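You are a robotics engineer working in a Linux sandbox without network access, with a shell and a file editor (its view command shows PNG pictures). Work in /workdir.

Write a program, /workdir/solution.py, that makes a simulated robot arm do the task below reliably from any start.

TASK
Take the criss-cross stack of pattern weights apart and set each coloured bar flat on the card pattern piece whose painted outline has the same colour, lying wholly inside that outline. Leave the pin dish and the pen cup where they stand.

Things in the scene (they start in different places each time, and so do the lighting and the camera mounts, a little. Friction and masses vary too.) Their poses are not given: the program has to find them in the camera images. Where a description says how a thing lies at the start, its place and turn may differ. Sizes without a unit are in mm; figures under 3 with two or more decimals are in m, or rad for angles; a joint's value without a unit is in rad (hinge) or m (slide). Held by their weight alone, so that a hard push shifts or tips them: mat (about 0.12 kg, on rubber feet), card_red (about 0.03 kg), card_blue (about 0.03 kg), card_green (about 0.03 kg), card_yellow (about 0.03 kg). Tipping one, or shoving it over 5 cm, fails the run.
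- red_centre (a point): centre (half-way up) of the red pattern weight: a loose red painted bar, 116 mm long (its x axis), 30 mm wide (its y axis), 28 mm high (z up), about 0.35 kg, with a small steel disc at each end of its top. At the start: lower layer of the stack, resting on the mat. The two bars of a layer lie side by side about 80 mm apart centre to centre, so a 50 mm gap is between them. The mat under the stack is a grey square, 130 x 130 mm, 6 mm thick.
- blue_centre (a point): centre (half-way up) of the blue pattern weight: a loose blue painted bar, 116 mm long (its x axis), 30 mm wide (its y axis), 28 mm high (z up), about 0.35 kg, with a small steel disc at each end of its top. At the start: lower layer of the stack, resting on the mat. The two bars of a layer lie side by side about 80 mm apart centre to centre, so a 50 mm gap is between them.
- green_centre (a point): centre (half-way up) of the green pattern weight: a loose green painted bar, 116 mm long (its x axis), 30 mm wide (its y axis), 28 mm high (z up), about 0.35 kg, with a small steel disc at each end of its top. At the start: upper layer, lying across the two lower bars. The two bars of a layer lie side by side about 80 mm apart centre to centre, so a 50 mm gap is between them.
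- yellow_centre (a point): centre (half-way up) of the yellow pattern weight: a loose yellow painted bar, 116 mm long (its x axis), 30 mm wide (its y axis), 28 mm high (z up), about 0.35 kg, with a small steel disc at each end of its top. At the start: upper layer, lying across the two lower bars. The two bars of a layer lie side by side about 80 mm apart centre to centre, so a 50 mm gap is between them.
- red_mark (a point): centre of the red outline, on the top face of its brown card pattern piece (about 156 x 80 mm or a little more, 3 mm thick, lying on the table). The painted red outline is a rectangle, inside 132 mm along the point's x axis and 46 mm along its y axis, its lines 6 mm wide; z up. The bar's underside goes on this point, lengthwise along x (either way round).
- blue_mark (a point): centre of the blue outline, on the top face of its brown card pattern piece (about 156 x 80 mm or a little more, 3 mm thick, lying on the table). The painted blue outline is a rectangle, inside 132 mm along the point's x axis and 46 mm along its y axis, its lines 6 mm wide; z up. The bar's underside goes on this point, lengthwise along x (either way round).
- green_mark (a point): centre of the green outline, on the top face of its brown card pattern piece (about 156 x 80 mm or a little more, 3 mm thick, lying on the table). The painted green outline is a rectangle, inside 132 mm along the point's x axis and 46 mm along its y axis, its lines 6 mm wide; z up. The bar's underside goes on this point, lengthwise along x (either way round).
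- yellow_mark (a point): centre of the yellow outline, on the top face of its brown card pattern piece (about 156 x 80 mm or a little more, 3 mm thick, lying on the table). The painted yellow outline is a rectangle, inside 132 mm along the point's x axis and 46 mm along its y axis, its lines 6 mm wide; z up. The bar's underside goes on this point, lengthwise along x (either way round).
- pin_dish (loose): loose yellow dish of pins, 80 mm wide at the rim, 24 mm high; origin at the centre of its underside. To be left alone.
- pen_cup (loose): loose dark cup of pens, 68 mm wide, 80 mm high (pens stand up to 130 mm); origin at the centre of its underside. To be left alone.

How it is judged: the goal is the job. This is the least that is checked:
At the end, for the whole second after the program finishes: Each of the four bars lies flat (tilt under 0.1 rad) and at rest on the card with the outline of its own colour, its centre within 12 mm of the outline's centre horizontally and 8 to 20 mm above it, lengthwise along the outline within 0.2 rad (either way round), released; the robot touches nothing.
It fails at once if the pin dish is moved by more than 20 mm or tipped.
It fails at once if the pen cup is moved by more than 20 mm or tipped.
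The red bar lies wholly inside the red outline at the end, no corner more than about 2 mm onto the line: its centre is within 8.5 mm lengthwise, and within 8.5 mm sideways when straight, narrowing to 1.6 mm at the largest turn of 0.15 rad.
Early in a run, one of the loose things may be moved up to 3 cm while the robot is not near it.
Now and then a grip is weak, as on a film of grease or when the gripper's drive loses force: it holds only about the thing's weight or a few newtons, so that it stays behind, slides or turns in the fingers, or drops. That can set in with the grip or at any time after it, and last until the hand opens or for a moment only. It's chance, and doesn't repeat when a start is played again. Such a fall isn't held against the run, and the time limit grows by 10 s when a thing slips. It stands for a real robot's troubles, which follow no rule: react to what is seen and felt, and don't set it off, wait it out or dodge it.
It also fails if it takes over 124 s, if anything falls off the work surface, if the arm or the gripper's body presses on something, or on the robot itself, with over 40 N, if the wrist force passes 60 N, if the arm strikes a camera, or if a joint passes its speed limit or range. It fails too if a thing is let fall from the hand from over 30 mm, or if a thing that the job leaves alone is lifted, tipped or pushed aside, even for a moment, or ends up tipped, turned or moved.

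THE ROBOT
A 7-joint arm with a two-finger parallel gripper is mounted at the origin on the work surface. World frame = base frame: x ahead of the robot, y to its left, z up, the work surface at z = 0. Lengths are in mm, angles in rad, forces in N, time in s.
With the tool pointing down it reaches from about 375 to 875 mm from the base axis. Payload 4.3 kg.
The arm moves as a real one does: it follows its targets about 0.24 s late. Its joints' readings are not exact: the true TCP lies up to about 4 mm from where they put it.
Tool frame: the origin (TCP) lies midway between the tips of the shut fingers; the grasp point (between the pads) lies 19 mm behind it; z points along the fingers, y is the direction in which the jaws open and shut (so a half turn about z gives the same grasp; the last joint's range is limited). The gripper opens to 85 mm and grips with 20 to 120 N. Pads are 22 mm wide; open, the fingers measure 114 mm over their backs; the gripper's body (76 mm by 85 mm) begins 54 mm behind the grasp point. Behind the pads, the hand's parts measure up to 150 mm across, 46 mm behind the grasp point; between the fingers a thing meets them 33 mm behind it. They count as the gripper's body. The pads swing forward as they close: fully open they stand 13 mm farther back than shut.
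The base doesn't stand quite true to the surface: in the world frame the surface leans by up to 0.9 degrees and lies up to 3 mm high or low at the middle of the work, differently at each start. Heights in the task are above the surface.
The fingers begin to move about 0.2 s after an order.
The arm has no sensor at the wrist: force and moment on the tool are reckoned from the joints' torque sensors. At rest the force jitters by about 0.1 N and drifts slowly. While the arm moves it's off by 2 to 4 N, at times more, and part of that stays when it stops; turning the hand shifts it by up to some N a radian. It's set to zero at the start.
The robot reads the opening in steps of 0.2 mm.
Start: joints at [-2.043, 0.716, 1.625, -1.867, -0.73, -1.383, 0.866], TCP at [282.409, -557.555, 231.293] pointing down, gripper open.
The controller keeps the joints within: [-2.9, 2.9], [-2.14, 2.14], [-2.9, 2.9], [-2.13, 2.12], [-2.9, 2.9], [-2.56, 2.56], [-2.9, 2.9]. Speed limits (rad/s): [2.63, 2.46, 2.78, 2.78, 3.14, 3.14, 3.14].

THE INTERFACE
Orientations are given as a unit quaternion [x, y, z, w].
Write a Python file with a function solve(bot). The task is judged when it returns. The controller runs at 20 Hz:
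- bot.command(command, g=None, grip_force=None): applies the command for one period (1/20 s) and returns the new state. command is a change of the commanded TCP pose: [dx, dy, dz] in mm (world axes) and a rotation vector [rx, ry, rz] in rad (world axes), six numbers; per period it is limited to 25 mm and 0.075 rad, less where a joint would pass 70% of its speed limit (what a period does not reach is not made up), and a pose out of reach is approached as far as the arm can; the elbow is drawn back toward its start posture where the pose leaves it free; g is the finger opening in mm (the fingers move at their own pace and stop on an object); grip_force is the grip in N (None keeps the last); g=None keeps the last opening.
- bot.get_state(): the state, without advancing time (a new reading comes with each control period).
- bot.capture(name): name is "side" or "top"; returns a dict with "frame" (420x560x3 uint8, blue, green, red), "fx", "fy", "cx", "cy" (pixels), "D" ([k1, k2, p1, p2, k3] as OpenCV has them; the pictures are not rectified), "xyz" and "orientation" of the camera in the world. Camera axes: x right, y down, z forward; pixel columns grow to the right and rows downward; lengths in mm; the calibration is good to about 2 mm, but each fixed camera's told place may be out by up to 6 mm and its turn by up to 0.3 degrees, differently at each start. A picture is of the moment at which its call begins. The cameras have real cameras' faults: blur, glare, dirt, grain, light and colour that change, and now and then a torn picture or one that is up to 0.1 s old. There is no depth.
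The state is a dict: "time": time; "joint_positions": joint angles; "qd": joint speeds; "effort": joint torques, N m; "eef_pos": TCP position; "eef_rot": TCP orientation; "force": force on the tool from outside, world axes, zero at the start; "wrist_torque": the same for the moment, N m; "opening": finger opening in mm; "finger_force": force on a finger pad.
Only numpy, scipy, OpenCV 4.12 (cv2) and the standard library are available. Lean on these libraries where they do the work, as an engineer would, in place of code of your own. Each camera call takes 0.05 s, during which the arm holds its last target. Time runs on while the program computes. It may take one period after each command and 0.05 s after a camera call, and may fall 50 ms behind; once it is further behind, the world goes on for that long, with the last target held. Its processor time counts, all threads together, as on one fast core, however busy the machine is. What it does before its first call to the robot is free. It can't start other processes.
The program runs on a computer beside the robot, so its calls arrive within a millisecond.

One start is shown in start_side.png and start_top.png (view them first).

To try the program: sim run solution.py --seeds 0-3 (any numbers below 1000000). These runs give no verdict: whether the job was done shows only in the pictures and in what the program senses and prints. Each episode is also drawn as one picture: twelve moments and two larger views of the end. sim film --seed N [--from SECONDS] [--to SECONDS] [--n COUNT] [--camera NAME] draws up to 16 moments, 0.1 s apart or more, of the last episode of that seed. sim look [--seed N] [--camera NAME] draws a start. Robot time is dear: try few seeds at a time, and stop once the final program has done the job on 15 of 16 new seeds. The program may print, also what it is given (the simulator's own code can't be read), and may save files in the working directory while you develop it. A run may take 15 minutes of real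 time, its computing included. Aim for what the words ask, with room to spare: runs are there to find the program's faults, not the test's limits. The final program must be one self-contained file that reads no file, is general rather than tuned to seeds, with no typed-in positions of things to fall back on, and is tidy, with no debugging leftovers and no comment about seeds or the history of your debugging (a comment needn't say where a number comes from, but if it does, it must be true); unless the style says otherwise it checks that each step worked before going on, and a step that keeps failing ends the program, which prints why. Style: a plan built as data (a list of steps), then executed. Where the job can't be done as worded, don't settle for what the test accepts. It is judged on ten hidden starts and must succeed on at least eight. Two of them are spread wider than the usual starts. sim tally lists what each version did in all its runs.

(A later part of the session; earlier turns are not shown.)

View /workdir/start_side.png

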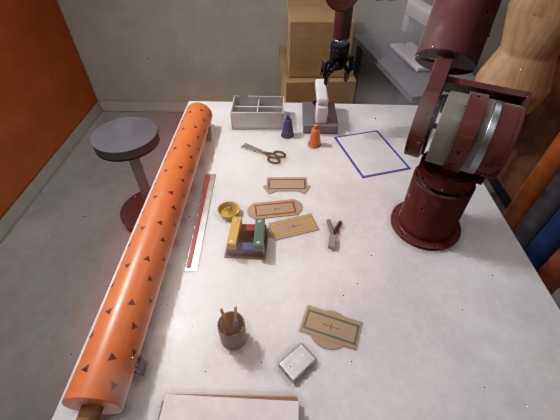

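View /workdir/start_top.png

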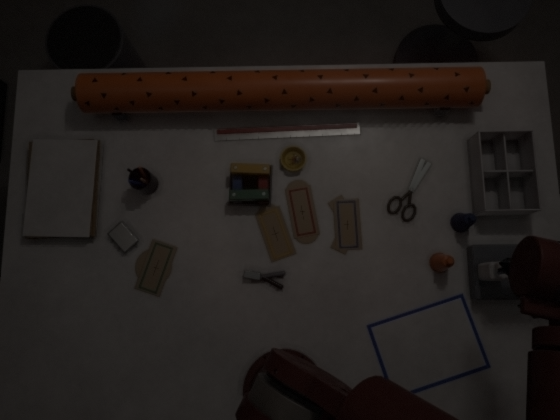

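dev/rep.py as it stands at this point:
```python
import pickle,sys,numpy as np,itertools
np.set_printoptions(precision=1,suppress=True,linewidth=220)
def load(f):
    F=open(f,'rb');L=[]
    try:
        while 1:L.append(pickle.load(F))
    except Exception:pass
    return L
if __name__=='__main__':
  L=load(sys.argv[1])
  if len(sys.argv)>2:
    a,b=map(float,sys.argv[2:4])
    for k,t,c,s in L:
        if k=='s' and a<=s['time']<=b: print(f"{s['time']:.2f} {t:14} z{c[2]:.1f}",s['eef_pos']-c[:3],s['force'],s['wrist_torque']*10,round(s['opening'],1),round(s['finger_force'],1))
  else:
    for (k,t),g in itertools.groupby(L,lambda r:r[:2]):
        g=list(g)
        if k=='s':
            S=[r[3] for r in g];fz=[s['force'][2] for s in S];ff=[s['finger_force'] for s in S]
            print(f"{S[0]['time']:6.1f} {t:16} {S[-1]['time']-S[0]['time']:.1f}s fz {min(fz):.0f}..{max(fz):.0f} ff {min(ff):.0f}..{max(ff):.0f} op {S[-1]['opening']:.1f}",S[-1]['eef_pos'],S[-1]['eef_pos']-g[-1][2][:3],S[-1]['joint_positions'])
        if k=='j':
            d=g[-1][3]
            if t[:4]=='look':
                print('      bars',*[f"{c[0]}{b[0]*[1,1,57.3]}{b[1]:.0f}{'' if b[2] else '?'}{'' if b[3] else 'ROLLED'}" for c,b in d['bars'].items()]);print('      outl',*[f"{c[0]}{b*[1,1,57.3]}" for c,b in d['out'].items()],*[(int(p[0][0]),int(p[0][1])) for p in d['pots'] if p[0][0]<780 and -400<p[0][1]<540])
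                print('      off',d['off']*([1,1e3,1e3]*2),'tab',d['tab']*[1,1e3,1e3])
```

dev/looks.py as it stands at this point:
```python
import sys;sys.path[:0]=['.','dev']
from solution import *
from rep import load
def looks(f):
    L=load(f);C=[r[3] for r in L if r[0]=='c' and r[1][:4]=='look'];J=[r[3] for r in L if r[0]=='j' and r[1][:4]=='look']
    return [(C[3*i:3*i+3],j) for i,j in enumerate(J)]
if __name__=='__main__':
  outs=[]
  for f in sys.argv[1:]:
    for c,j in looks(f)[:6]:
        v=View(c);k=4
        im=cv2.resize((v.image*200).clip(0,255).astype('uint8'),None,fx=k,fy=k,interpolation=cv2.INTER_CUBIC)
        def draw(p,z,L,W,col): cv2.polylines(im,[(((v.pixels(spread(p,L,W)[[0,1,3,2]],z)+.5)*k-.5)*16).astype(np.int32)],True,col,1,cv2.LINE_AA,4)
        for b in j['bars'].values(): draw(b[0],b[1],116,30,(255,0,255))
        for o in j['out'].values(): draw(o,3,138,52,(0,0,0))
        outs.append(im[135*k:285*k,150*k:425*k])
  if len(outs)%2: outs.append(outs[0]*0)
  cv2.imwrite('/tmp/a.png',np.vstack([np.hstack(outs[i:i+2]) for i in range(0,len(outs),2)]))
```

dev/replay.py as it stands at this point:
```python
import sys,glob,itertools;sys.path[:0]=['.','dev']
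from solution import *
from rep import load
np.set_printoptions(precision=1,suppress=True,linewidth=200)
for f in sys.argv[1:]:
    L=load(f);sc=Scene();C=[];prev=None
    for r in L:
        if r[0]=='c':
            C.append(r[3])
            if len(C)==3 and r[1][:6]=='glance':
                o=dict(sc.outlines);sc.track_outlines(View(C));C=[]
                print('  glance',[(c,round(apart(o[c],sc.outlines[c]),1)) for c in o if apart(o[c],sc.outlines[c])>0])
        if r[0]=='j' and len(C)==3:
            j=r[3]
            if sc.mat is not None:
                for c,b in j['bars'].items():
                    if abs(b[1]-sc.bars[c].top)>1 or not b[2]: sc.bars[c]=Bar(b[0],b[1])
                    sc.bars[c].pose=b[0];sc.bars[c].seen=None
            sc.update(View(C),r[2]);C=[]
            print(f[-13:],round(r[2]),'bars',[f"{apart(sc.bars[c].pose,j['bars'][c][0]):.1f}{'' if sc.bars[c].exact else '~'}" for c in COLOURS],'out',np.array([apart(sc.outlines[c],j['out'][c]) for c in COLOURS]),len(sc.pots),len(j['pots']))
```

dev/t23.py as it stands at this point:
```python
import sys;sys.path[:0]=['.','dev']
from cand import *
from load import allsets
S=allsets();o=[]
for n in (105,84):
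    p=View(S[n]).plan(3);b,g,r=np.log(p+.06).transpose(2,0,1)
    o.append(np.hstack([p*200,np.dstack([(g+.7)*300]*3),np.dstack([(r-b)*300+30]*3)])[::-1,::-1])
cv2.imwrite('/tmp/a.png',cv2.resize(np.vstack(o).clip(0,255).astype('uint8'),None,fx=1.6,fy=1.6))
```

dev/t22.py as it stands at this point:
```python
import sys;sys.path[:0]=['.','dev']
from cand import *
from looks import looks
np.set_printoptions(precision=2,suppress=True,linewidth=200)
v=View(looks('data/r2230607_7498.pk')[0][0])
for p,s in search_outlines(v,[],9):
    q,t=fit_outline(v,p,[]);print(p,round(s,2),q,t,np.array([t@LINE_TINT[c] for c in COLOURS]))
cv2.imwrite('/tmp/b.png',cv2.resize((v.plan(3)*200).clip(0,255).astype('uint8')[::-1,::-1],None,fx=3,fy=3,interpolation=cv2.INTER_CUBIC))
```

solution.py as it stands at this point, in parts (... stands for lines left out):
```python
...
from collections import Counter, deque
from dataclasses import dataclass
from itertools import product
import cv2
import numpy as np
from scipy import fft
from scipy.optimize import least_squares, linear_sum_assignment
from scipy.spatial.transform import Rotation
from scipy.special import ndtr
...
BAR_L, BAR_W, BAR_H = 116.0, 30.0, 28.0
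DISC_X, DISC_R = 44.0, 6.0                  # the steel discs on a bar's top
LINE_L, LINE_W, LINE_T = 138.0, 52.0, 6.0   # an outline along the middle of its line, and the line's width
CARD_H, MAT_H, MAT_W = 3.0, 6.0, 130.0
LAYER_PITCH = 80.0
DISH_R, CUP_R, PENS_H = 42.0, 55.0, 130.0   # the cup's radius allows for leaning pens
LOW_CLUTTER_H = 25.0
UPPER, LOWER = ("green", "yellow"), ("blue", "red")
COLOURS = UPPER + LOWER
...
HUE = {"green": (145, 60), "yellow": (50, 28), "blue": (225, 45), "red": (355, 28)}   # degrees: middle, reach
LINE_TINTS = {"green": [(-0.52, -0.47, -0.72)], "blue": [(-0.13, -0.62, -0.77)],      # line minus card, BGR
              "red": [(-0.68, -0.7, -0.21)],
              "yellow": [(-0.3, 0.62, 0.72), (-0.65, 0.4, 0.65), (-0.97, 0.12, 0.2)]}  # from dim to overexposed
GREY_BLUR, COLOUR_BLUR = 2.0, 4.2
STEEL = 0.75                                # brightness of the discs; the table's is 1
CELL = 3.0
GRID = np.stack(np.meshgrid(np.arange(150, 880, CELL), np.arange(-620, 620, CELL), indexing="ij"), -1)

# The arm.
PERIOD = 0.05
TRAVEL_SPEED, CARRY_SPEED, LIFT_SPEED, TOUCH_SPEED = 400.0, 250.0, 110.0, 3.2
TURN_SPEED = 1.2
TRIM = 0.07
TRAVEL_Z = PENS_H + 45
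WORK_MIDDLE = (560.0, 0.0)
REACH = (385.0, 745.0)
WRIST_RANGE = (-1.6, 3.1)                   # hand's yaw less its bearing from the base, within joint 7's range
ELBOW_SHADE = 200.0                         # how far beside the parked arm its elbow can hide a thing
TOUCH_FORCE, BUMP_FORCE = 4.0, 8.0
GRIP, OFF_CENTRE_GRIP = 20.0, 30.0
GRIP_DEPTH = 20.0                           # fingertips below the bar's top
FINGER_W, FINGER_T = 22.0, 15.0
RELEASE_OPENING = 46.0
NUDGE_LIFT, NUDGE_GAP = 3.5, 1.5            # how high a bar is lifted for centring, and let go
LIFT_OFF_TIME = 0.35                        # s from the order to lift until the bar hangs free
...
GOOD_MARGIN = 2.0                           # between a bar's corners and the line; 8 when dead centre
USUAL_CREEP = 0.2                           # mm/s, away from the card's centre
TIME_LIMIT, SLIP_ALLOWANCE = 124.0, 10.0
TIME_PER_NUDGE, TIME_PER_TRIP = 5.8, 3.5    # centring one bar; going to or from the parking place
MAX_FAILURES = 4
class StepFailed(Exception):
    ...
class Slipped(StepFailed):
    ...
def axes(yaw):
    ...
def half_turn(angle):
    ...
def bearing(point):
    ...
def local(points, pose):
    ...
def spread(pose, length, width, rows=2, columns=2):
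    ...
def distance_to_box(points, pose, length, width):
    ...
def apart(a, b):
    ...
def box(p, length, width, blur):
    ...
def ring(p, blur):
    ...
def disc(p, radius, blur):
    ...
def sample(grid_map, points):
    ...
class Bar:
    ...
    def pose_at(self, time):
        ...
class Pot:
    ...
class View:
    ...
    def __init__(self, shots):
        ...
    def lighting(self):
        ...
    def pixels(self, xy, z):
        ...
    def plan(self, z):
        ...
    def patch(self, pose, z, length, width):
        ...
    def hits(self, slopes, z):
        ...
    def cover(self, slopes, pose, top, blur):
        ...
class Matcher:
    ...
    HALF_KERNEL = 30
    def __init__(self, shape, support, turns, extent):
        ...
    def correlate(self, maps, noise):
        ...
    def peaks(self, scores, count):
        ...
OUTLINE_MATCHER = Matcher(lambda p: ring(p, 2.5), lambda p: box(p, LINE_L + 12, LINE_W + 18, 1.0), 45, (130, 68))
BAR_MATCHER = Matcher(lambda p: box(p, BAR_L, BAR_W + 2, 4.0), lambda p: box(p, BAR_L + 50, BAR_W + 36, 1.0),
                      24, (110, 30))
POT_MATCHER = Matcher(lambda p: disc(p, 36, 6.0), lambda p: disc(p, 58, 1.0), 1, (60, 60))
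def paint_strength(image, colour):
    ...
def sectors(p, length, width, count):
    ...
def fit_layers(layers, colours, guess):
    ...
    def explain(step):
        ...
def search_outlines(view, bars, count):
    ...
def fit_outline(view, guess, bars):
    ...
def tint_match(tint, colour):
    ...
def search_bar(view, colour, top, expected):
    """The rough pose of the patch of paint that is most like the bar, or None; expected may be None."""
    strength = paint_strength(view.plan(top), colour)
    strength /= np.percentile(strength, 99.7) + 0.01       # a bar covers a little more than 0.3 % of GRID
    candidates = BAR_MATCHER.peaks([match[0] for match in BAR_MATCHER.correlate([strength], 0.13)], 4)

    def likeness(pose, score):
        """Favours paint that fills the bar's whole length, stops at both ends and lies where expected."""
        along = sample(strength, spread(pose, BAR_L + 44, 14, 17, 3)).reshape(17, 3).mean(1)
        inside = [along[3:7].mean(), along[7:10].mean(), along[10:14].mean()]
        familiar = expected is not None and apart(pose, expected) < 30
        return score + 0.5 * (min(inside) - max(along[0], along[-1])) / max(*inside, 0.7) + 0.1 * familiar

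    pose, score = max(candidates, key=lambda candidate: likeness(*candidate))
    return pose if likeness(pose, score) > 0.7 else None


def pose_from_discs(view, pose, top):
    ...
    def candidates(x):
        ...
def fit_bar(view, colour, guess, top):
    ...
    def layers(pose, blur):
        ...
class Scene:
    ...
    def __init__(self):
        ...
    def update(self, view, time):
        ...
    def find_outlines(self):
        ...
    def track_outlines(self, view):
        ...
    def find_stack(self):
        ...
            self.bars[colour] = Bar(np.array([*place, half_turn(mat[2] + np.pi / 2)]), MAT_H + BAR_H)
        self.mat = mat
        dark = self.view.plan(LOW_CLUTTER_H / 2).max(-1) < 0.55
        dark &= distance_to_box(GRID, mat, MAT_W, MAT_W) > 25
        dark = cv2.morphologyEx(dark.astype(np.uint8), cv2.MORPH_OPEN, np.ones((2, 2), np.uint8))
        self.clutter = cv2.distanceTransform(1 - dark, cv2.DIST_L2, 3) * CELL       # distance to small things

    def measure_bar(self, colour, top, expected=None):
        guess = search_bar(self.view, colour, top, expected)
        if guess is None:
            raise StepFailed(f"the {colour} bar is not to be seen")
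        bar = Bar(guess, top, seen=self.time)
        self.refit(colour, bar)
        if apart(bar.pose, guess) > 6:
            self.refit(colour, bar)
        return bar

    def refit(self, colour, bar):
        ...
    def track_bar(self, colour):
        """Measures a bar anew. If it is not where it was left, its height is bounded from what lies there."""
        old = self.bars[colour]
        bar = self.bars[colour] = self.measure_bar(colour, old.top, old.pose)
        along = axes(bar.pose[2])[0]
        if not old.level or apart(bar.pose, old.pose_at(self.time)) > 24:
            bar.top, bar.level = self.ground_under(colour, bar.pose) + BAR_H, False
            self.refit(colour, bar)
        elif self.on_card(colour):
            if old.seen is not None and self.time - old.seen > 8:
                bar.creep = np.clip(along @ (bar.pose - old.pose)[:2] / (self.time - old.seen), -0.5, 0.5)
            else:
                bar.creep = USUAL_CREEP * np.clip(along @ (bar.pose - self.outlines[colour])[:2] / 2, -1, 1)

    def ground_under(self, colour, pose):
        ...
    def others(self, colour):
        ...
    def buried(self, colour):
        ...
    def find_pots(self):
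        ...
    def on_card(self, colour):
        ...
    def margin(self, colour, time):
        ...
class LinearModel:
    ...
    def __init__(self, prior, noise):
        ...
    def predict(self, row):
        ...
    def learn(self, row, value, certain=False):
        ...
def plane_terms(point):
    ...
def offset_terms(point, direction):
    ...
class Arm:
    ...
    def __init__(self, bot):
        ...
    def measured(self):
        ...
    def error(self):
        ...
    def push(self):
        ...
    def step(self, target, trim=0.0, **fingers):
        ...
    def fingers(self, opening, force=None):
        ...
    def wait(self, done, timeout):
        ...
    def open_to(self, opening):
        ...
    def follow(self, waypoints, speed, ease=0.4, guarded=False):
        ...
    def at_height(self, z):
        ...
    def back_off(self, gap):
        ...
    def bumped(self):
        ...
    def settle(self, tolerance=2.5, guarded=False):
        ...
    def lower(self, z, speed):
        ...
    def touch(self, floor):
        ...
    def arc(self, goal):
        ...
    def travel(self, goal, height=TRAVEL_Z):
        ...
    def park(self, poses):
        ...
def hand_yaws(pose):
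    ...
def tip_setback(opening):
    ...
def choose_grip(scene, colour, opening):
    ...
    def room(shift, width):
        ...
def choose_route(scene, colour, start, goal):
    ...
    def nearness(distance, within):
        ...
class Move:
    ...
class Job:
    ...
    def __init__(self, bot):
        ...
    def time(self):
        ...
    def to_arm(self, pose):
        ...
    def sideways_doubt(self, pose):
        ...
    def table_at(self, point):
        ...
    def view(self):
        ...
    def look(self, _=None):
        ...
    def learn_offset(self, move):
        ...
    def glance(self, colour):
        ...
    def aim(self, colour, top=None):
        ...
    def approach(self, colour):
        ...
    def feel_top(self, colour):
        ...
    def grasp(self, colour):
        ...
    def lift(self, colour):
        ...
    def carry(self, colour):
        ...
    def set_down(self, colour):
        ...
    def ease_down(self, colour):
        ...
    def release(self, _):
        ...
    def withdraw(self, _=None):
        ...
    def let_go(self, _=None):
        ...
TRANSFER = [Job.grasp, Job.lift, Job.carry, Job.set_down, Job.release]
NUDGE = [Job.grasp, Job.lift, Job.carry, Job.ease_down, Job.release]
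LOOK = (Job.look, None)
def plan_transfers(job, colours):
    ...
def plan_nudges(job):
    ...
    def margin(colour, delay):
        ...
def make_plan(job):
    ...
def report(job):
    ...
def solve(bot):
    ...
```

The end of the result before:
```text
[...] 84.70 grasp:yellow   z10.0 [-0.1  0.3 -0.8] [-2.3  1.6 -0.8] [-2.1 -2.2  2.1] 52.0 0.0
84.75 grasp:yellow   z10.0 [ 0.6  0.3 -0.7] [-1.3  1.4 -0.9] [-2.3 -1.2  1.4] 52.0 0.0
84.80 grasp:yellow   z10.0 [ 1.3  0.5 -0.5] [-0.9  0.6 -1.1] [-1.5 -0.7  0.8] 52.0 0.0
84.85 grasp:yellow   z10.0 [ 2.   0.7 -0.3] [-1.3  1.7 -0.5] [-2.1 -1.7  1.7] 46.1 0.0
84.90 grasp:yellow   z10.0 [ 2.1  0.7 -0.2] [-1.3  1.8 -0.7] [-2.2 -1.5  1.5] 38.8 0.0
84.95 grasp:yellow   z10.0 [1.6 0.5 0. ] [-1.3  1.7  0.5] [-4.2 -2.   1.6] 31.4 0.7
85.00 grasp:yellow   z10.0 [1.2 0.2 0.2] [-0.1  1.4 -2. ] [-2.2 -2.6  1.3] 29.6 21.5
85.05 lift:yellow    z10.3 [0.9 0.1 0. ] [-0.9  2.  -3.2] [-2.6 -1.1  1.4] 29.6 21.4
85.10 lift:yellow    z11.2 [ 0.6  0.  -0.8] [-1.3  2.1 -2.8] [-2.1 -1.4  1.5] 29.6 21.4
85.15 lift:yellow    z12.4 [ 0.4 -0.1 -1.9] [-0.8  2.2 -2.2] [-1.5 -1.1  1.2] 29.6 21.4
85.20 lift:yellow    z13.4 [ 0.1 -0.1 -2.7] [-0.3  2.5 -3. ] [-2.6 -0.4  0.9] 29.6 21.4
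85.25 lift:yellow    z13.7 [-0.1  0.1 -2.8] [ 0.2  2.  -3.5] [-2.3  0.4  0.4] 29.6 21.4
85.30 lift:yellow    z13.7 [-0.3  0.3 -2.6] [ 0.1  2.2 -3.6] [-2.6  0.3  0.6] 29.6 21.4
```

```bash
cd /workdir; sim run solution.py --seeds 52-55; sim tally | tail -6; python3 - <<'E'
import cv2,glob,numpy as np
o=[]
for s in range(40,56):
    f=sorted(glob.glob(f'/workdir/pics/film_*_{s}.png'),key=lambda n:int(n.split('_')[1]))[0]
    im=cv2.imread(f)[675:][105:345,90:470].copy();im=cv2.resize(im,None,fx=1.35,fy=1.35,interpolation=cv2.INTER_CUBIC)
    cv2.putText(im,str(s),(5,315),0,.8,(0,0,0),2);o.append(im)
cv2.imwrite('/tmp/a.png',np.vstack([np.hstack(o[i:i+4]) for i in range(0,16,4)]))
E
```

View /tmp/a.png

```text
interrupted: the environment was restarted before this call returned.
```

```text
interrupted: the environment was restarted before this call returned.
```

Call bash:
```json
{"restart": true}
```

```bash
cd /workdir; timeout 30 sim tally | tail -7; ls -lt pics | head -8; pgrep -af "sim run"; python3 -m py_compile solution.py && echo compiles; grep -nEi "DBG|seed|debug|todo|pickle|open\(" solution.py; awk 'length>120' solution.py; ls -l solution.py
```

```text
version 7, dev/logged.py: 3 runs, on seeds 4-6; peak wrist force 59 N, highest fall 0 mm, largest shift of a thing to be left alone 0 mm
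version 8, dev/logged.py: 4 runs, on seeds 5-8; peak wrist force 25 N, highest fall 1 mm, largest shift of a thing to be left alone 0 mm
version 9, dev/drop.py: 1 runs, on seeds 9; peak wrist force 28 N, highest fall 7 mm, largest shift of a thing to be left alone 0 mm
version 10, solution.py: 4 runs, on seeds 20-23; peak wrist force 26 N, highest fall 1 mm, largest shift of a thing to be left alone 0 mm
version 11, dev/logged.py: 2 runs, on seeds 22-23; peak wrist force 69 N, highest fall 0 mm, largest shift of a thing to be left alone 0 mm
version 12, solution.py as it stands: 18 runs, on seeds 22,40-55,213; peak wrist force 76 N, highest fall 4 mm, largest shift of a thing to be left alone 0 mm
version 13, dev/logged.py: 1 runs, on seeds 48; peak wrist force 23 N, highest fall 0 mm, largest shift of a thing to be left alone 0 mm
total 85880
-rw-r--r-- 1 agent agent 1800121 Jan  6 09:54 film_44_48.png
-rw-r--r-- 1 agent agent 1841687 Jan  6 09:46 film_43_51.png
-rw-r--r-- 1 agent agent 1878529 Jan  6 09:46 film_43_50.png
-rw-r--r-- 1 agent agent 1800626 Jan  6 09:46 film_43_49.png
-rw-r--r-- 1 agent agent 1808108 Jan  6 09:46 film_43_48.png
-rw-r--r-- 1 agent agent 1862484 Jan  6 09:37 film_39_47.png
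-rw-r--r-- 1 agent agent 1789335 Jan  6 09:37 film_39_46.png
compiles
-rw-r--r-- 1 agent agent 52143 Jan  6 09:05 solution.py
```

```bash
cd /workdir; grep -l "seed 5[2-5]" /tmp/bash_jobs.*/*/stdout 2>/dev/null | while read f; do echo $f; cat $f; done; for s in 52 53 54 55; do (timeout 70 sim film --seed $s --n 4 --camera top > /tmp/f$s.txt 2>&1 &) ; done; for i in $(seq 70); do pgrep -f "sim film" >/dev/null || break; sleep 1; done; tail /tmp/f5?.txt
```

```text
==> /tmp/f52.txt <==
picture: /workdir/pics/part_2_52.png

==> /tmp/f53.txt <==
picture: /workdir/pics/part_1_53.png

==> /tmp/f54.txt <==
picture: /workdir/pics/part_0_54.png

==> /tmp/f55.txt <==
picture: /workdir/pics/part_3_55.png
```

```bash
cd /workdir; python3 -c "
import cv2,numpy as np,glob
I=[cv2.imread(glob.glob(f'pics/part_*_{s}.png')[0]) for s in range(52,56)];print([i.shape for i in I])
cv2.imwrite('/tmp/a.png',np.vstack([np.hstack(I[:2]),np.hstack(I[2:])]) if I[0].shape[0]>500 else np.vstack(I))
o=[]
for s in range(40,52):
    f=sorted(glob.glob(f'pics/film_*_{s}.png'),key=lambda n:int(n.split('_')[1]))[0]
    im=cv2.resize(cv2.imread(f)[675:][105:345,90:470],None,fx=1.35,fy=1.35,interpolation=cv2.INTER_CUBIC)
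    cv2.putText(im,str(s),(5,315),0,.8,(0,0,0),2);o.append(im)
cv2.imwrite('/tmp/b.png',np.vstack([np.hstack(o[i:i+4]) for i in range(0,12,4)]))"
```

View /tmp/a.png

View /tmp/b.png

```text
[(900, 1200, 3), (900, 1200, 3), (900, 1200, 3), (900, 1200, 3)]
```

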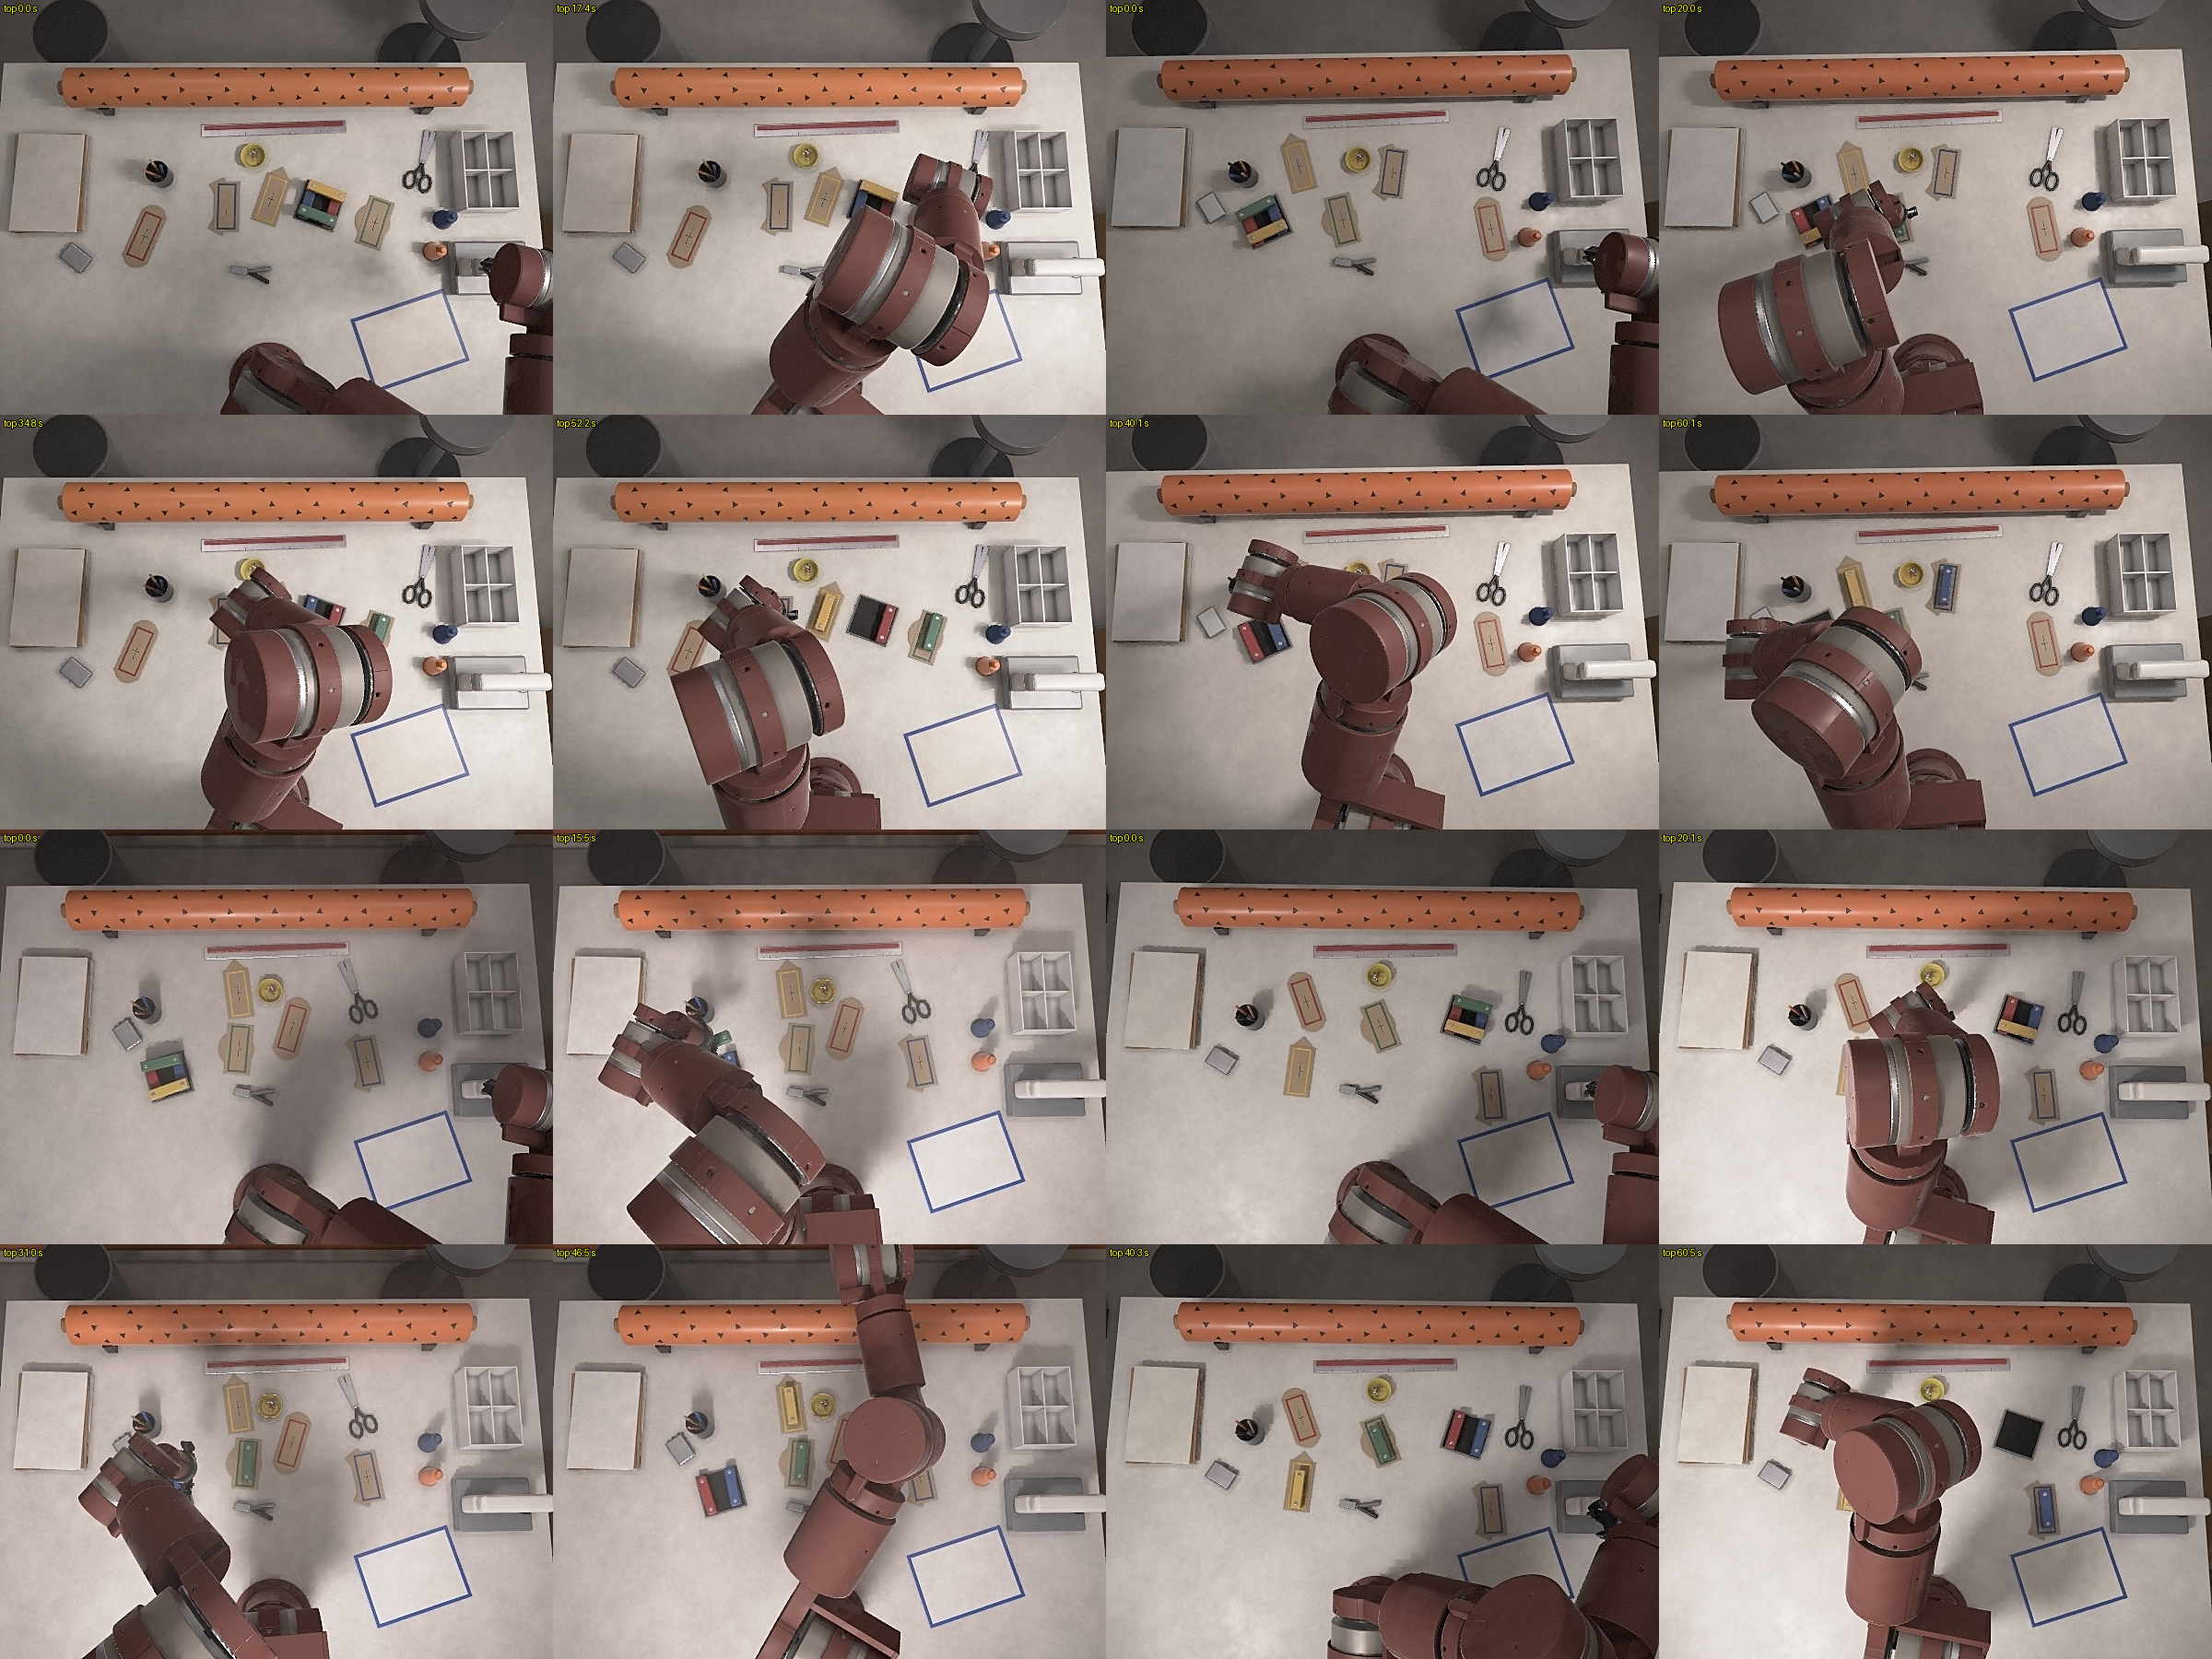

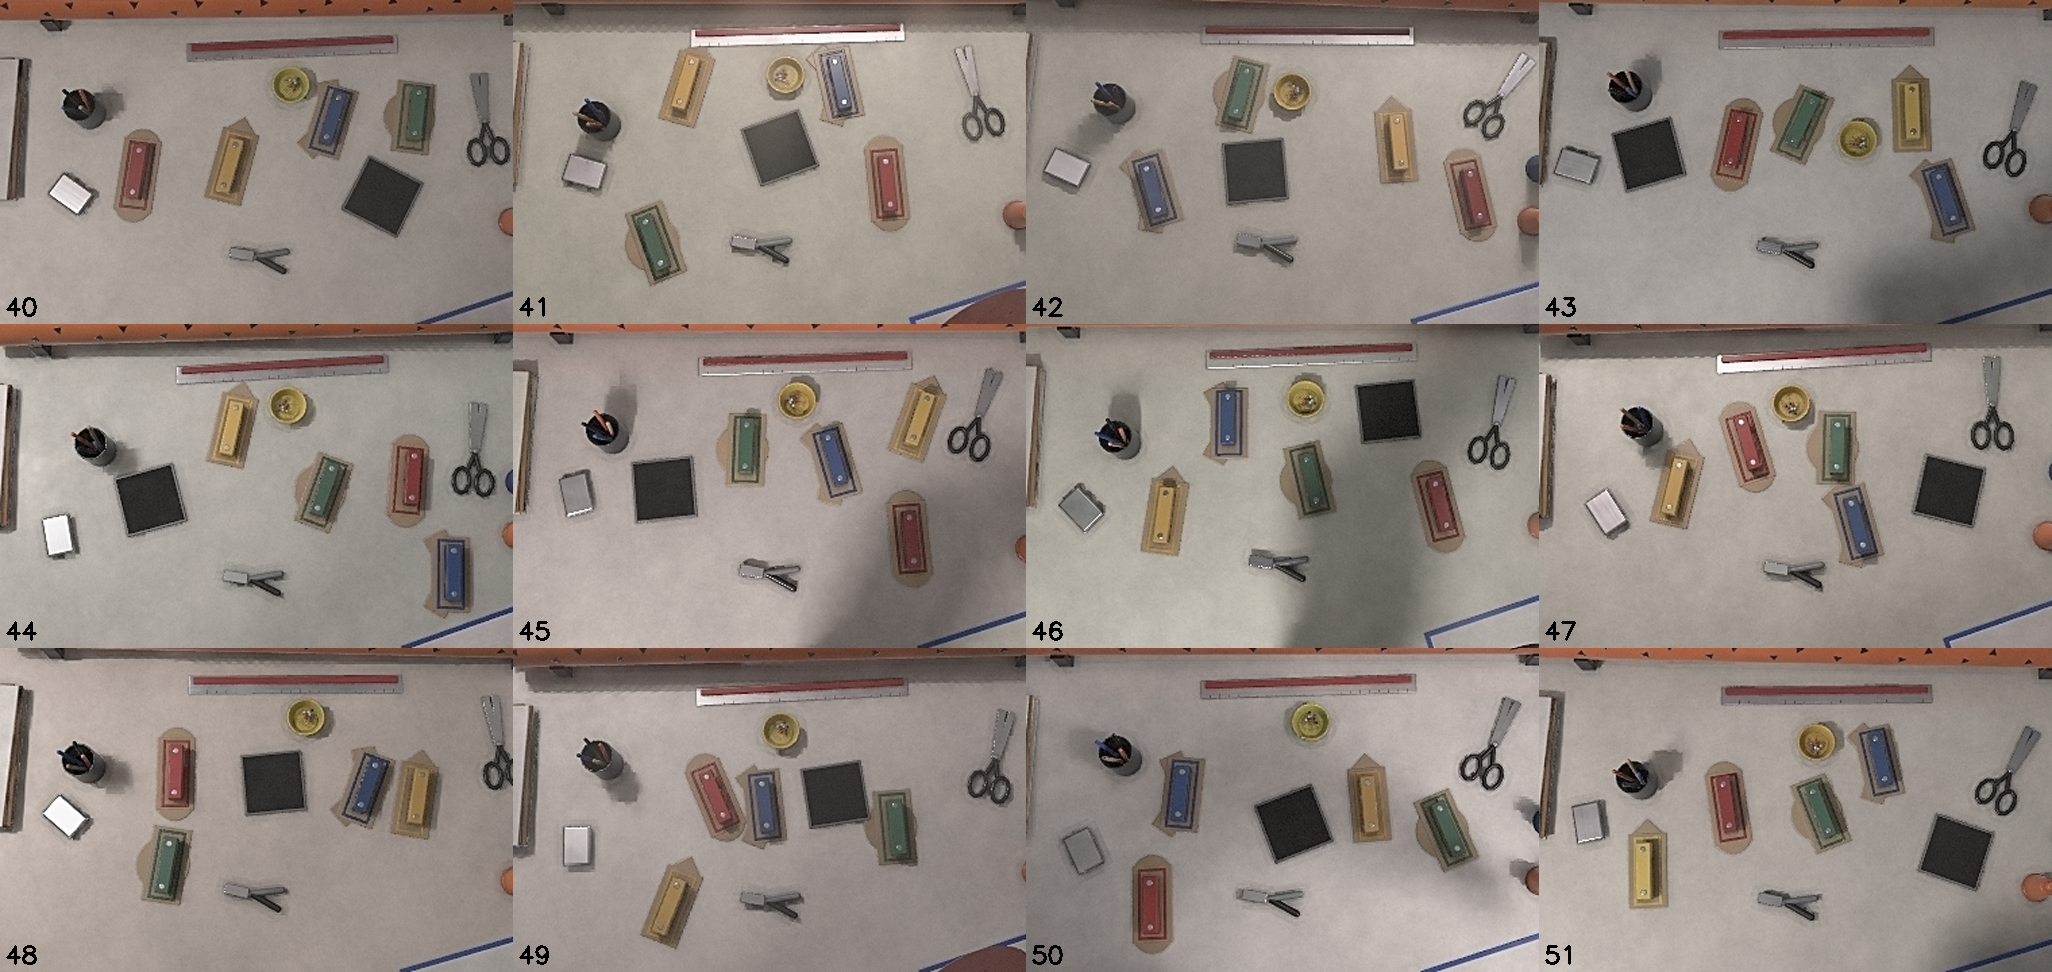

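```bash
cd /workdir; mv data/r*.pk data/old; (timeout 200 sim run dev/logged.py --seeds 54 > /tmp/r54.txt 2>&1 &); for i in $(seq 200); do sleep 1; grep -q "^seed 54" /tmp/r54.txt && break; done; cat /tmp/r54.txt; python3 dev/rep.py data/r*.pk | tail -14 | cut -c1-170
```

```text
seed 54: stopped at 47.42 s: the force at the wrist passed 60 N (47.42 s, 1.18 s of it while the program computed)
  peaks (forces smoothed over 0.04 s; joint_speed as a share of its limit): {'wrist_N': 100.34, 'joint_speed': 0.52}
  printed:
    data/r2296123_8764.pk
     28.1 s  green bar laid, margin to its line 3.3 mm
     44.0 s  yellow bar laid, margin to its line -195.7 mm
      outl g[467.8  72.5  -5.1] y[642.1  98.8   7.7] b[ 424.2 -299.2    9.8] r[531.  -68.5 -16.8] (642, -2) (588, 376)
      off [-3.2  0.6  0.2  3.2 -0.2 -2.6] tab [-1.3 -0.1  4.9]
  28.2 approach:yellow  3.4s fz -2..2 ff 0..0 op 62.3 [338.9 298.5  83.1] [-2.6 -3.2  4.9] [ 0.7  0.5  0.2 -2.1 -0.1 -0.6 -0.9]
  31.7 grasp:yellow     1.4s fz -0..12 ff 0..23 op 29.6 [340.6 301.2  41.8] [-0.9 -0.5 -0.9] [ 0.8  0.6  0.1 -2.1 -0.1 -0.4 -1. ]
  33.1 lift:yellow      0.5s fz -6..-2 ff 21..22 op 29.6 [341.8 302.4  60.8] [ 0.2  0.7 -5. ] [ 0.8  0.5  0.1 -2.1 -0.1 -0.5 -1. ]
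  33.6 carry:yellow     2.0s fz -6..-3 ff 21..21 op 29.6 [635.4 102.   63.9] [-3.4  0.3 -0.9] [ 0.1  0.8  0.2 -1.6 -0.2 -0.8  0.2]
  35.7 set_down:yellow  4.1s fz -5..2 ff 21..22 op 29.6 [639.  101.8   7.5] [ 0.2  0.  -2.6] [-0.4  0.9  1.  -1.9 -1.  -0.9  0.9]
  39.9 release:yellow   0.5s fz -5..3 ff 0..22 op 45.9 [638.6 101.3  13.6] [ -0.2  -0.4 -16.4] [-0.5  0.9  1.1 -1.9 -1.  -1.   0.9]
  40.4 look:None        3.0s fz -3..2 ff 0..0 op 45.9 [ 287. -551.  232.] [4.8 6.3 1.1] [-1.9  0.5  1.3 -1.8 -0.6 -1.2  0.7]
  44.0 look:None        0.0s fz -0..-0 ff 0..0 op 45.9 [ 282.8 -557.   231.2] [0.5 0.4 0.3] [-1.9  0.6  1.3 -1.8 -0.6 -1.2  0.7]
      bars g[471.   68.5  -3.6]31 y[864.  246.1 -89.5]31?ROLLED b[396.5 273.1  12.9]34 r[371.  349.2  19. ]34
      outl g[467.8  72.5  -5.1] y[642.1  98.8   7.7] b[ 424.2 -299.2    9.8] r[531.  -68.5 -16.8] (642, -2) (588, 376)
      off [-3.2  0.6  0.2  3.2 -0.2 -2.6] tab [-2.3 -6.7  4.9]
  44.1 approach:yellow  3.3s fz -2..2 ff 0..0 op 0.0 [860.1 245.4 123.7] [-0.9 -3.2 65. ] [-0.   1.3  1.6 -0.5 -1.4 -1.8 -1. ]
```

```bash
cd /workdir; cp solution.py dev/v12.py; python3 - <<'E'
s=open('solution.py').read()
a='''    candidates = BAR_MATCHER.peaks([match[0] for match in BAR_MATCHER.correlate([strength], 0.13)], 4)
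'''
assert s.count(a)==1
s=s.replace(a,'''    workable = np.linalg.norm(GRID, axis=-1) < WORK_RADIUS
    candidates = BAR_MATCHER.peaks([match[0] * workable for match in BAR_MATCHER.correlate([strength], 0.13)], 4)
''').replace('''WORK_MIDDLE = (560.0, 0.0)
''','''WORK_MIDDLE = (560.0, 0.0)
WORK_RADIUS = 800.0                         # bars are not sought beyond it, where the orange paper roll lies
''')
open('solution.py','w').write(s)
E
cat > dev/t54.py <<'E'
import sys,glob;sys.path[:0]=['.','dev']
import solution,v12,numpy as np
from looks import looks
c,j=looks(glob.glob('data/r*.pk')[0])[-1];v=solution.View(c);e=j['out']['yellow']
for m in (v12,solution):
    g=m.search_bar(v,'yellow',31,e);print(g, None if g is None else m.fit_bar(v,'yellow',g,31))
st=solution.paint_strength(v.plan(31),'yellow');w=np.linalg.norm(solution.GRID,axis=-1)<800
print(np.percentile(st,99.7),np.percentile(st*w,99.7))
st/=np.percentile(st,99.7)+.01;print(solution.BAR_MATCHER.peaks([x[0]*w for x in solution.BAR_MATCHER.correlate([st],.13)],4))
E
export OMP_NUM_THREADS=1; python3 dev/t54.py; timeout 40 python3 dev/replay.py data/old/r2215638* data/old/r2230607_7499.pk | cut -c1-90
```

```text
[864.  247.   -1.6] (array([864. , 246.4,  -1.6]), np.False_, False)
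[ 423.  -293.     0.1] (array([ 426.3, -293.5,    0.2]), np.False_, False)
0.44451573 0.44451573
[(array([ 423. , -293. ,    0.1]), np.float32(0.66495144)), (array([528. , -68. ,  -0.3]), np.float32(0.619215)), (array([450. , 106. ,   0.1]), np.float32(0.5728993)), (array([654. , 100. ,   0.5]), np.float32(0.57226235))]
5638_25862.pk 1 bars ['0.0', '0.0', '0.0~', '0.0~'] out [0. 0. 0. 0.] 4 5
  glance []
5638_25862.pk 24 bars ['0.2', '0.0', '0.0~', '0.0~'] out [0. 0. 0. 0.] 4 5
5638_25862.pk 42 bars ['0.5', '1.1', '0.2', '0.2'] out [0. 0. 0. 0.] 4 5
5638_25862.pk 67 bars ['0.4', '1.2', '0.3', '0.0'] out [2.1 0.  0.  0. ] 5 5
5638_25862.pk 95 bars ['0.3', '0.6', '0.3', '0.0'] out [2.1 0.  0.  0. ] 4 5
5638_25862.pk 118 bars ['0.3', '0.6', '0.3', '0.3'] out [2.1 0.  0.  0. ] 4 5
30607_7499.pk 1 bars ['0.0', '0.0', '0.0~', '0.0~'] out [0. 0. 0. 0.] 5 5
  glance []
30607_7499.pk 25 bars ['1.2', '0.0', '0.0~', '0.0~'] out [0. 0. 0. 0.] 5 5
30607_7499.pk 41 bars ['1.0', '0.0', '0.3', '0.1'] out [0. 0. 0. 0.] 5 5
30607_7499.pk 64 bars ['12.8', '0.0', '0.1', '0.1'] out [0. 0. 0. 0.] 6 5
30607_7499.pk 75 bars ['14.2', '0.0', '0.1', '0.1'] out [0. 0. 0. 0.] 5 5
```

```bash
cd /workdir; python3 - <<'E'
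s=open('solution.py').read()
def rep(a,b):
    global s
    assert s.count(a)==1,a
    s=s.replace(a,b)
rep('''    def measure_bar(self, colour, top, expected=None):
        guess = search_bar(self.view, colour, top, expected)
''','''    def measure_bar(self, colour, top, old=None):
        """Finds a bar by its paint; where that is faint, its discs can still show it at the place it was left."""
        guess = search_bar(self.view, colour, top, old.pose if old else None)
        if old and old.level and (guess is None or apart(guess, old.pose) > 30):
            pose, _, exact = fit_bar(self.view, colour, old.pose, top)
            guess = pose if exact else guess
''')
rep("self.measure_bar(colour, old.top, old.pose)","self.measure_bar(colour, old.top, old)")
open('solution.py','w').write(s)
E
cat > dev/t54.py <<'E'
import sys,glob;sys.path[:0]=['.','dev']
from solution import *
from looks import looks
L=looks(glob.glob('data/r*.pk')[0]);c,j=L[-1];sc=Scene();sc.view=View(c);sc.time=0;e=j['out']['yellow']
print(e,sc.measure_bar('yellow',31,Bar(e,31)))
print('empty cards taken for bars:',[fit_bar(View(L[0][0]),k,p,31)[2] for k,p in j['out'].items()])
E
export OMP_NUM_THREADS=1; python3 dev/t54.py; awk 'length>120' solution.py
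```

```text
[642.1  98.8   0.1] Bar(pose=array([645.8,  98.8,   0.1]), top=31, level=True, upright=True, exact=True, seen=0, creep=0.0)
empty cards taken for bars: [False, False, False, False]
```

```bash
cd /workdir; (timeout 440 sim run solution.py --seeds 52-55 > /tmp/r.txt 2>&1 &); for i in $(seq 440); do sleep 1; grep -q "^4 run" /tmp/r.txt && break; done; cat /tmp/r.txt; timeout 10 sim tally | tail -2
```

```text
seed 52: ran (107.23 s, 4.08 s of it while the program computed)
  peaks (forces smoothed over 0.04 s; joint_speed as a share of its limit): {'wrist_N': 27.82, 'joint_speed': 0.51}
  printed:
     23.9 s  green bar laid, margin to its line -1.1 mm
     38.5 s  yellow bar laid, margin to its line 7.7 mm
     52.2 s  lift (red) failed: the bar has slipped out of the fingers
     54.9 s  blue bar laid, margin to its line 6.9 mm
     58.9 s  lift (red) failed: the bar has slipped out of the fingers
     77.8 s  red bar laid, margin to its line 6.5 mm
     88.3 s  green bar laid, margin to its line 5.6 mm
    105.9 s  blue bar laid, margin to its line 4.9 mm
    105.9 s  yellow bar laid, margin to its line 5.8 mm
    105.9 s  green bar laid, margin to its line 6.1 mm
    Finished after 105.9 s.
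    green: 6.1 mm inside its line
    yellow: 5.8 mm inside its line
    blue: 4.9 mm inside its line
    red: 4.3 mm inside its line
seed 53: ran (113.32 s, 2.77 s of it while the program computed)
  peaks (forces smoothed over 0.04 s; joint_speed as a share of its limit): {'wrist_N': 27.06, 'joint_speed': 0.64}
  printed:
     24.4 s  green bar laid, margin to its line 2.6 mm
     29.9 s  carry (yellow) failed: the bar has slipped out of the fingers
     57.2 s  yellow bar laid, margin to its line 6.2 mm
     84.3 s  blue bar laid, margin to its line 5.9 mm
     84.3 s  red bar laid, margin to its line 5.3 mm
    112.0 s  yellow bar laid, margin to its line 2.7 mm
    112.0 s  green bar laid, margin to its line 3.8 mm
    112.0 s  blue bar laid, margin to its line 6.2 mm
    112.0 s  red bar laid, margin to its line 4.7 mm
    Finished after 112.0 s.
    green: 3.8 mm inside its line
    yellow: 2.7 mm inside its line
    blue: 6.2 mm inside its line
    red: 4.7 mm inside its line
seed 54: ran (129.02 s, 3.72 s of it while the program computed)
  peaks (forces smoothed over 0.04 s; joint_speed as a share of its limit): {'wrist_N': 43.95, 'joint_speed': 0.53}
  printed:
     28.3 s  green bar laid, margin to its line 3.1 mm
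     44.3 s  yellow bar laid, margin to its line 4.2 mm
     49.7 s  lift (blue) failed: the bar has slipped out of the fingers
     81.3 s  blue bar laid, margin to its line 3.6 mm
     81.3 s  red bar laid, margin to its line 5.4 mm
     92.8 s  grasp (yellow) failed: the fingers have stopped at 39 mm, not at the bar's width
    116.1 s  yellow bar laid, margin to its line 4.7 mm
    Finished after 127.7 s.
    green: centred once more, with no time left to look at it
    yellow: 2.3 mm inside its line
    blue: 2.5 mm OVER its line
    red: centred once more, with no time left to look at it
seed 55: ran (87.11 s, 2.51 s of it while the program computed)
  peaks (forces smoothed over 0.04 s; joint_speed as a share of its limit): {'wrist_N': 24.64, 'joint_speed': 0.63}
  printed:
     25.2 s  green bar laid, margin to its line 0.5 mm
     40.5 s  yellow bar laid, margin to its line -1.5 mm
     65.4 s  blue bar laid, margin to its line 4.7 mm
     65.4 s  red bar laid, margin to its line 5.8 mm
     85.8 s  yellow bar laid, margin to its line 4.3 mm
     85.8 s  green bar laid, margin to its line 6.2 mm
     85.8 s  blue bar laid, margin to its line 4.1 mm
    Finished after 85.8 s.
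    green: 6.2 mm inside its line
    yellow: 4.3 mm inside its line
    blue: 4.1 mm inside its line
    red: 4.3 mm inside its line
seed 52 drawn, picture: /workdir/pics/film_53_52.png
seed 53 drawn, picture: /workdir/pics/film_53_53.png
seed 54 drawn, picture: /workdir/pics/film_53_54.png
seed 55 drawn, picture: /workdir/pics/film_53_55.png
4 run
version 13, dev/logged.py: 2 runs, on seeds 48,54; peak wrist force 100 N, highest fall 0 mm, largest shift of a thing to be left alone 0 mm
version 14, solution.py as it stands: 4 runs, on seeds 52-55; peak wrist force 44 N, highest fall 1 mm, largest shift of a thing to be left alone 0 mm
```

```bash
cd /workdir; (timeout 380 sim run solution.py --seeds 56-63 > /tmp/r.txt 2>&1 &); for i in $(seq 380); do sleep 1; grep -q "^8 run" /tmp/r.txt && break; done; grep -vE "bar laid|printed|drawn" /tmp/r.txt | sed 's/(forces.*limit)//'; timeout 10 sim tally | tail -1; python3 -c "
import cv2,numpy as np,glob
o=[]
for s in range(52,64):
    f=glob.glob(f'pics/film_*_{s}.png')
    im=cv2.imread(f[-1])[675:][105:345,90:470].copy() if f else np.zeros((240,380,3),'uint8')
    cv2.putText(im,str(s),(5,230),0,.8,(0,0,0),2);o.append(im)
cv2.imwrite('/tmp/b.png',np.vstack([np.hstack(o[i:i+4]) for i in range(0,12,4)]))"
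```

View /tmp/b.png

```text
seed 56: ran (120.83 s, 3.08 s of it while the program computed)
  peaks : {'wrist_N': 21.99, 'joint_speed': 0.63}
    Finished after 119.5 s.
    green: centred once more, with no time left to look at it
    yellow: 4.5 mm inside its line
    blue: 2.1 mm inside its line
    red: 1.9 mm inside its line
seed 57: ran (83.94 s, 2.49 s of it while the program computed)
  peaks : {'wrist_N': 26.7, 'joint_speed': 0.68}
    Finished after 82.6 s.
    green: 3.2 mm inside its line
    yellow: 3.8 mm inside its line
    blue: 4.3 mm inside its line
    red: 4.4 mm inside its line
seed 58: ran (98.97 s, 2.52 s of it while the program computed)
  peaks : {'wrist_N': 22.09, 'joint_speed': 0.64}
    Finished after 97.7 s.
    green: 5.5 mm inside its line
    yellow: 6.1 mm inside its line
    blue: 2.7 mm inside its line
    red: 5.3 mm inside its line
seed 59: ran (91.27 s, 3.12 s of it while the program computed)
  peaks : {'wrist_N': 21.14, 'joint_speed': 0.56}
     42.7 s  carry (blue) failed: the bar has slipped out of the fingers
    Finished after 90.0 s.
    green: 6.7 mm inside its line
    yellow: 2.6 mm inside its line
    blue: 4.2 mm inside its line
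    red: 6.1 mm inside its line
seed 60: ran (95.65 s, 2.5 s of it while the program computed)
  peaks : {'wrist_N': 25.11, 'joint_speed': 0.66}
    Finished after 94.3 s.
    green: 3.7 mm inside its line
    yellow: 5.8 mm inside its line
    blue: 5.6 mm inside its line
    red: 6.2 mm inside its line
seed 61: ran (99.83 s, 2.83 s of it while the program computed)
  peaks : {'wrist_N': 21.95, 'joint_speed': 0.63}
     29.6 s  carry (yellow) failed: the bar has slipped out of the fingers
    Finished after 98.5 s.
    green: 4.8 mm inside its line
    yellow: 2.8 mm inside its line
    blue: 4.2 mm inside its line
    red: 3.3 mm inside its line
seed 62: ran (101.5 s, 2.9 s of it while the program computed)
  peaks : {'wrist_N': 35.78, 'joint_speed': 0.62}
     34.8 s  carry (yellow) failed: the bar has slipped out of the fingers
    Finished after 100.2 s.
    green: 7.8 mm inside its line
    yellow: 5.8 mm inside its line
    blue: 4.0 mm inside its line
    red: 5.9 mm inside its line
seed 63: ran (95.11 s, 3.06 s of it while the program computed)
  peaks : {'wrist_N': 20.09, 'joint_speed': 0.66}
     58.1 s  set_down (blue) failed: the card is not felt under the bar
    Finished after 93.8 s.
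    green: 4.4 mm inside its line
    yellow: 7.3 mm inside its line
    blue: 3.1 mm inside its line
    red: 4.9 mm inside its line
8 run
version 14, solution.py as it stands: 12 runs, on seeds 52-63; peak wrist force 44 N, highest fall 21 mm, largest shift of a thing to be left alone 0 mm
```

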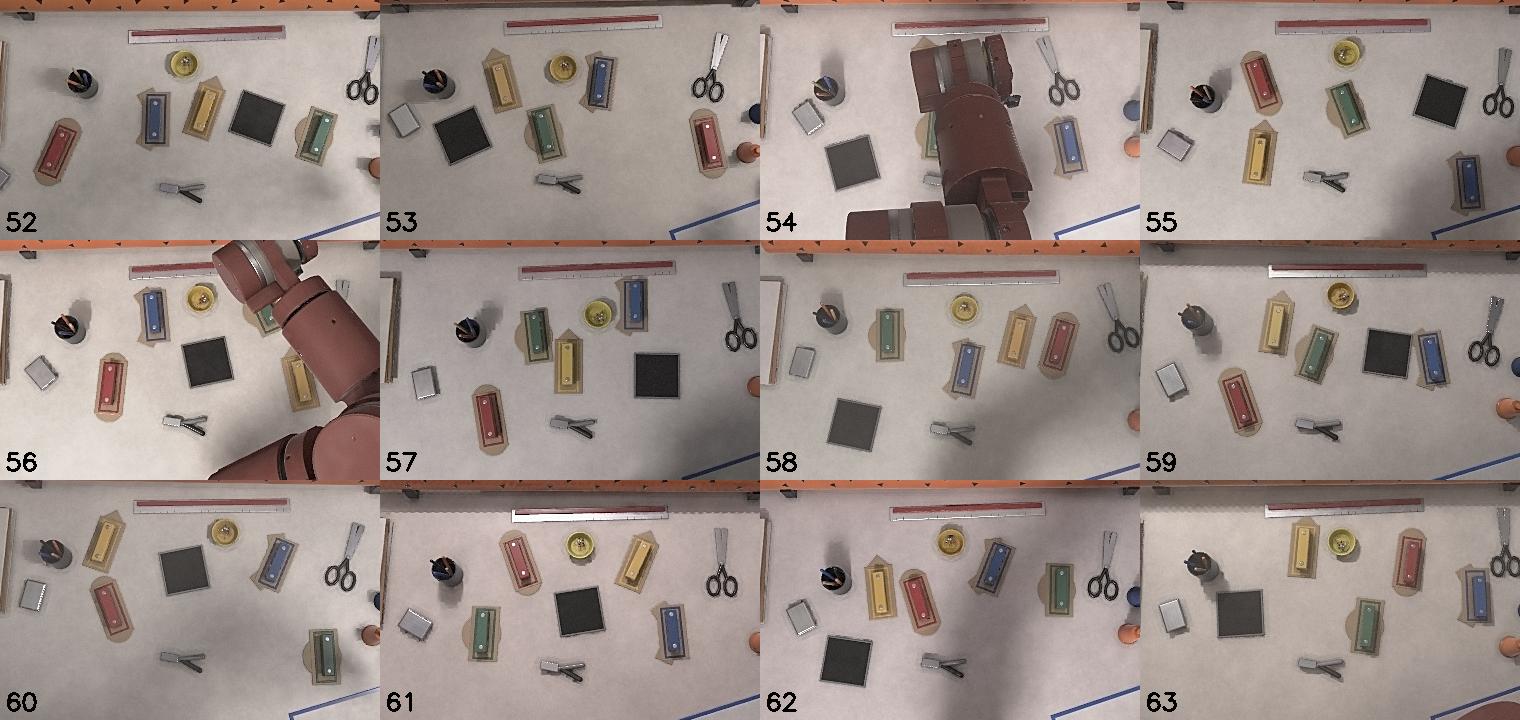

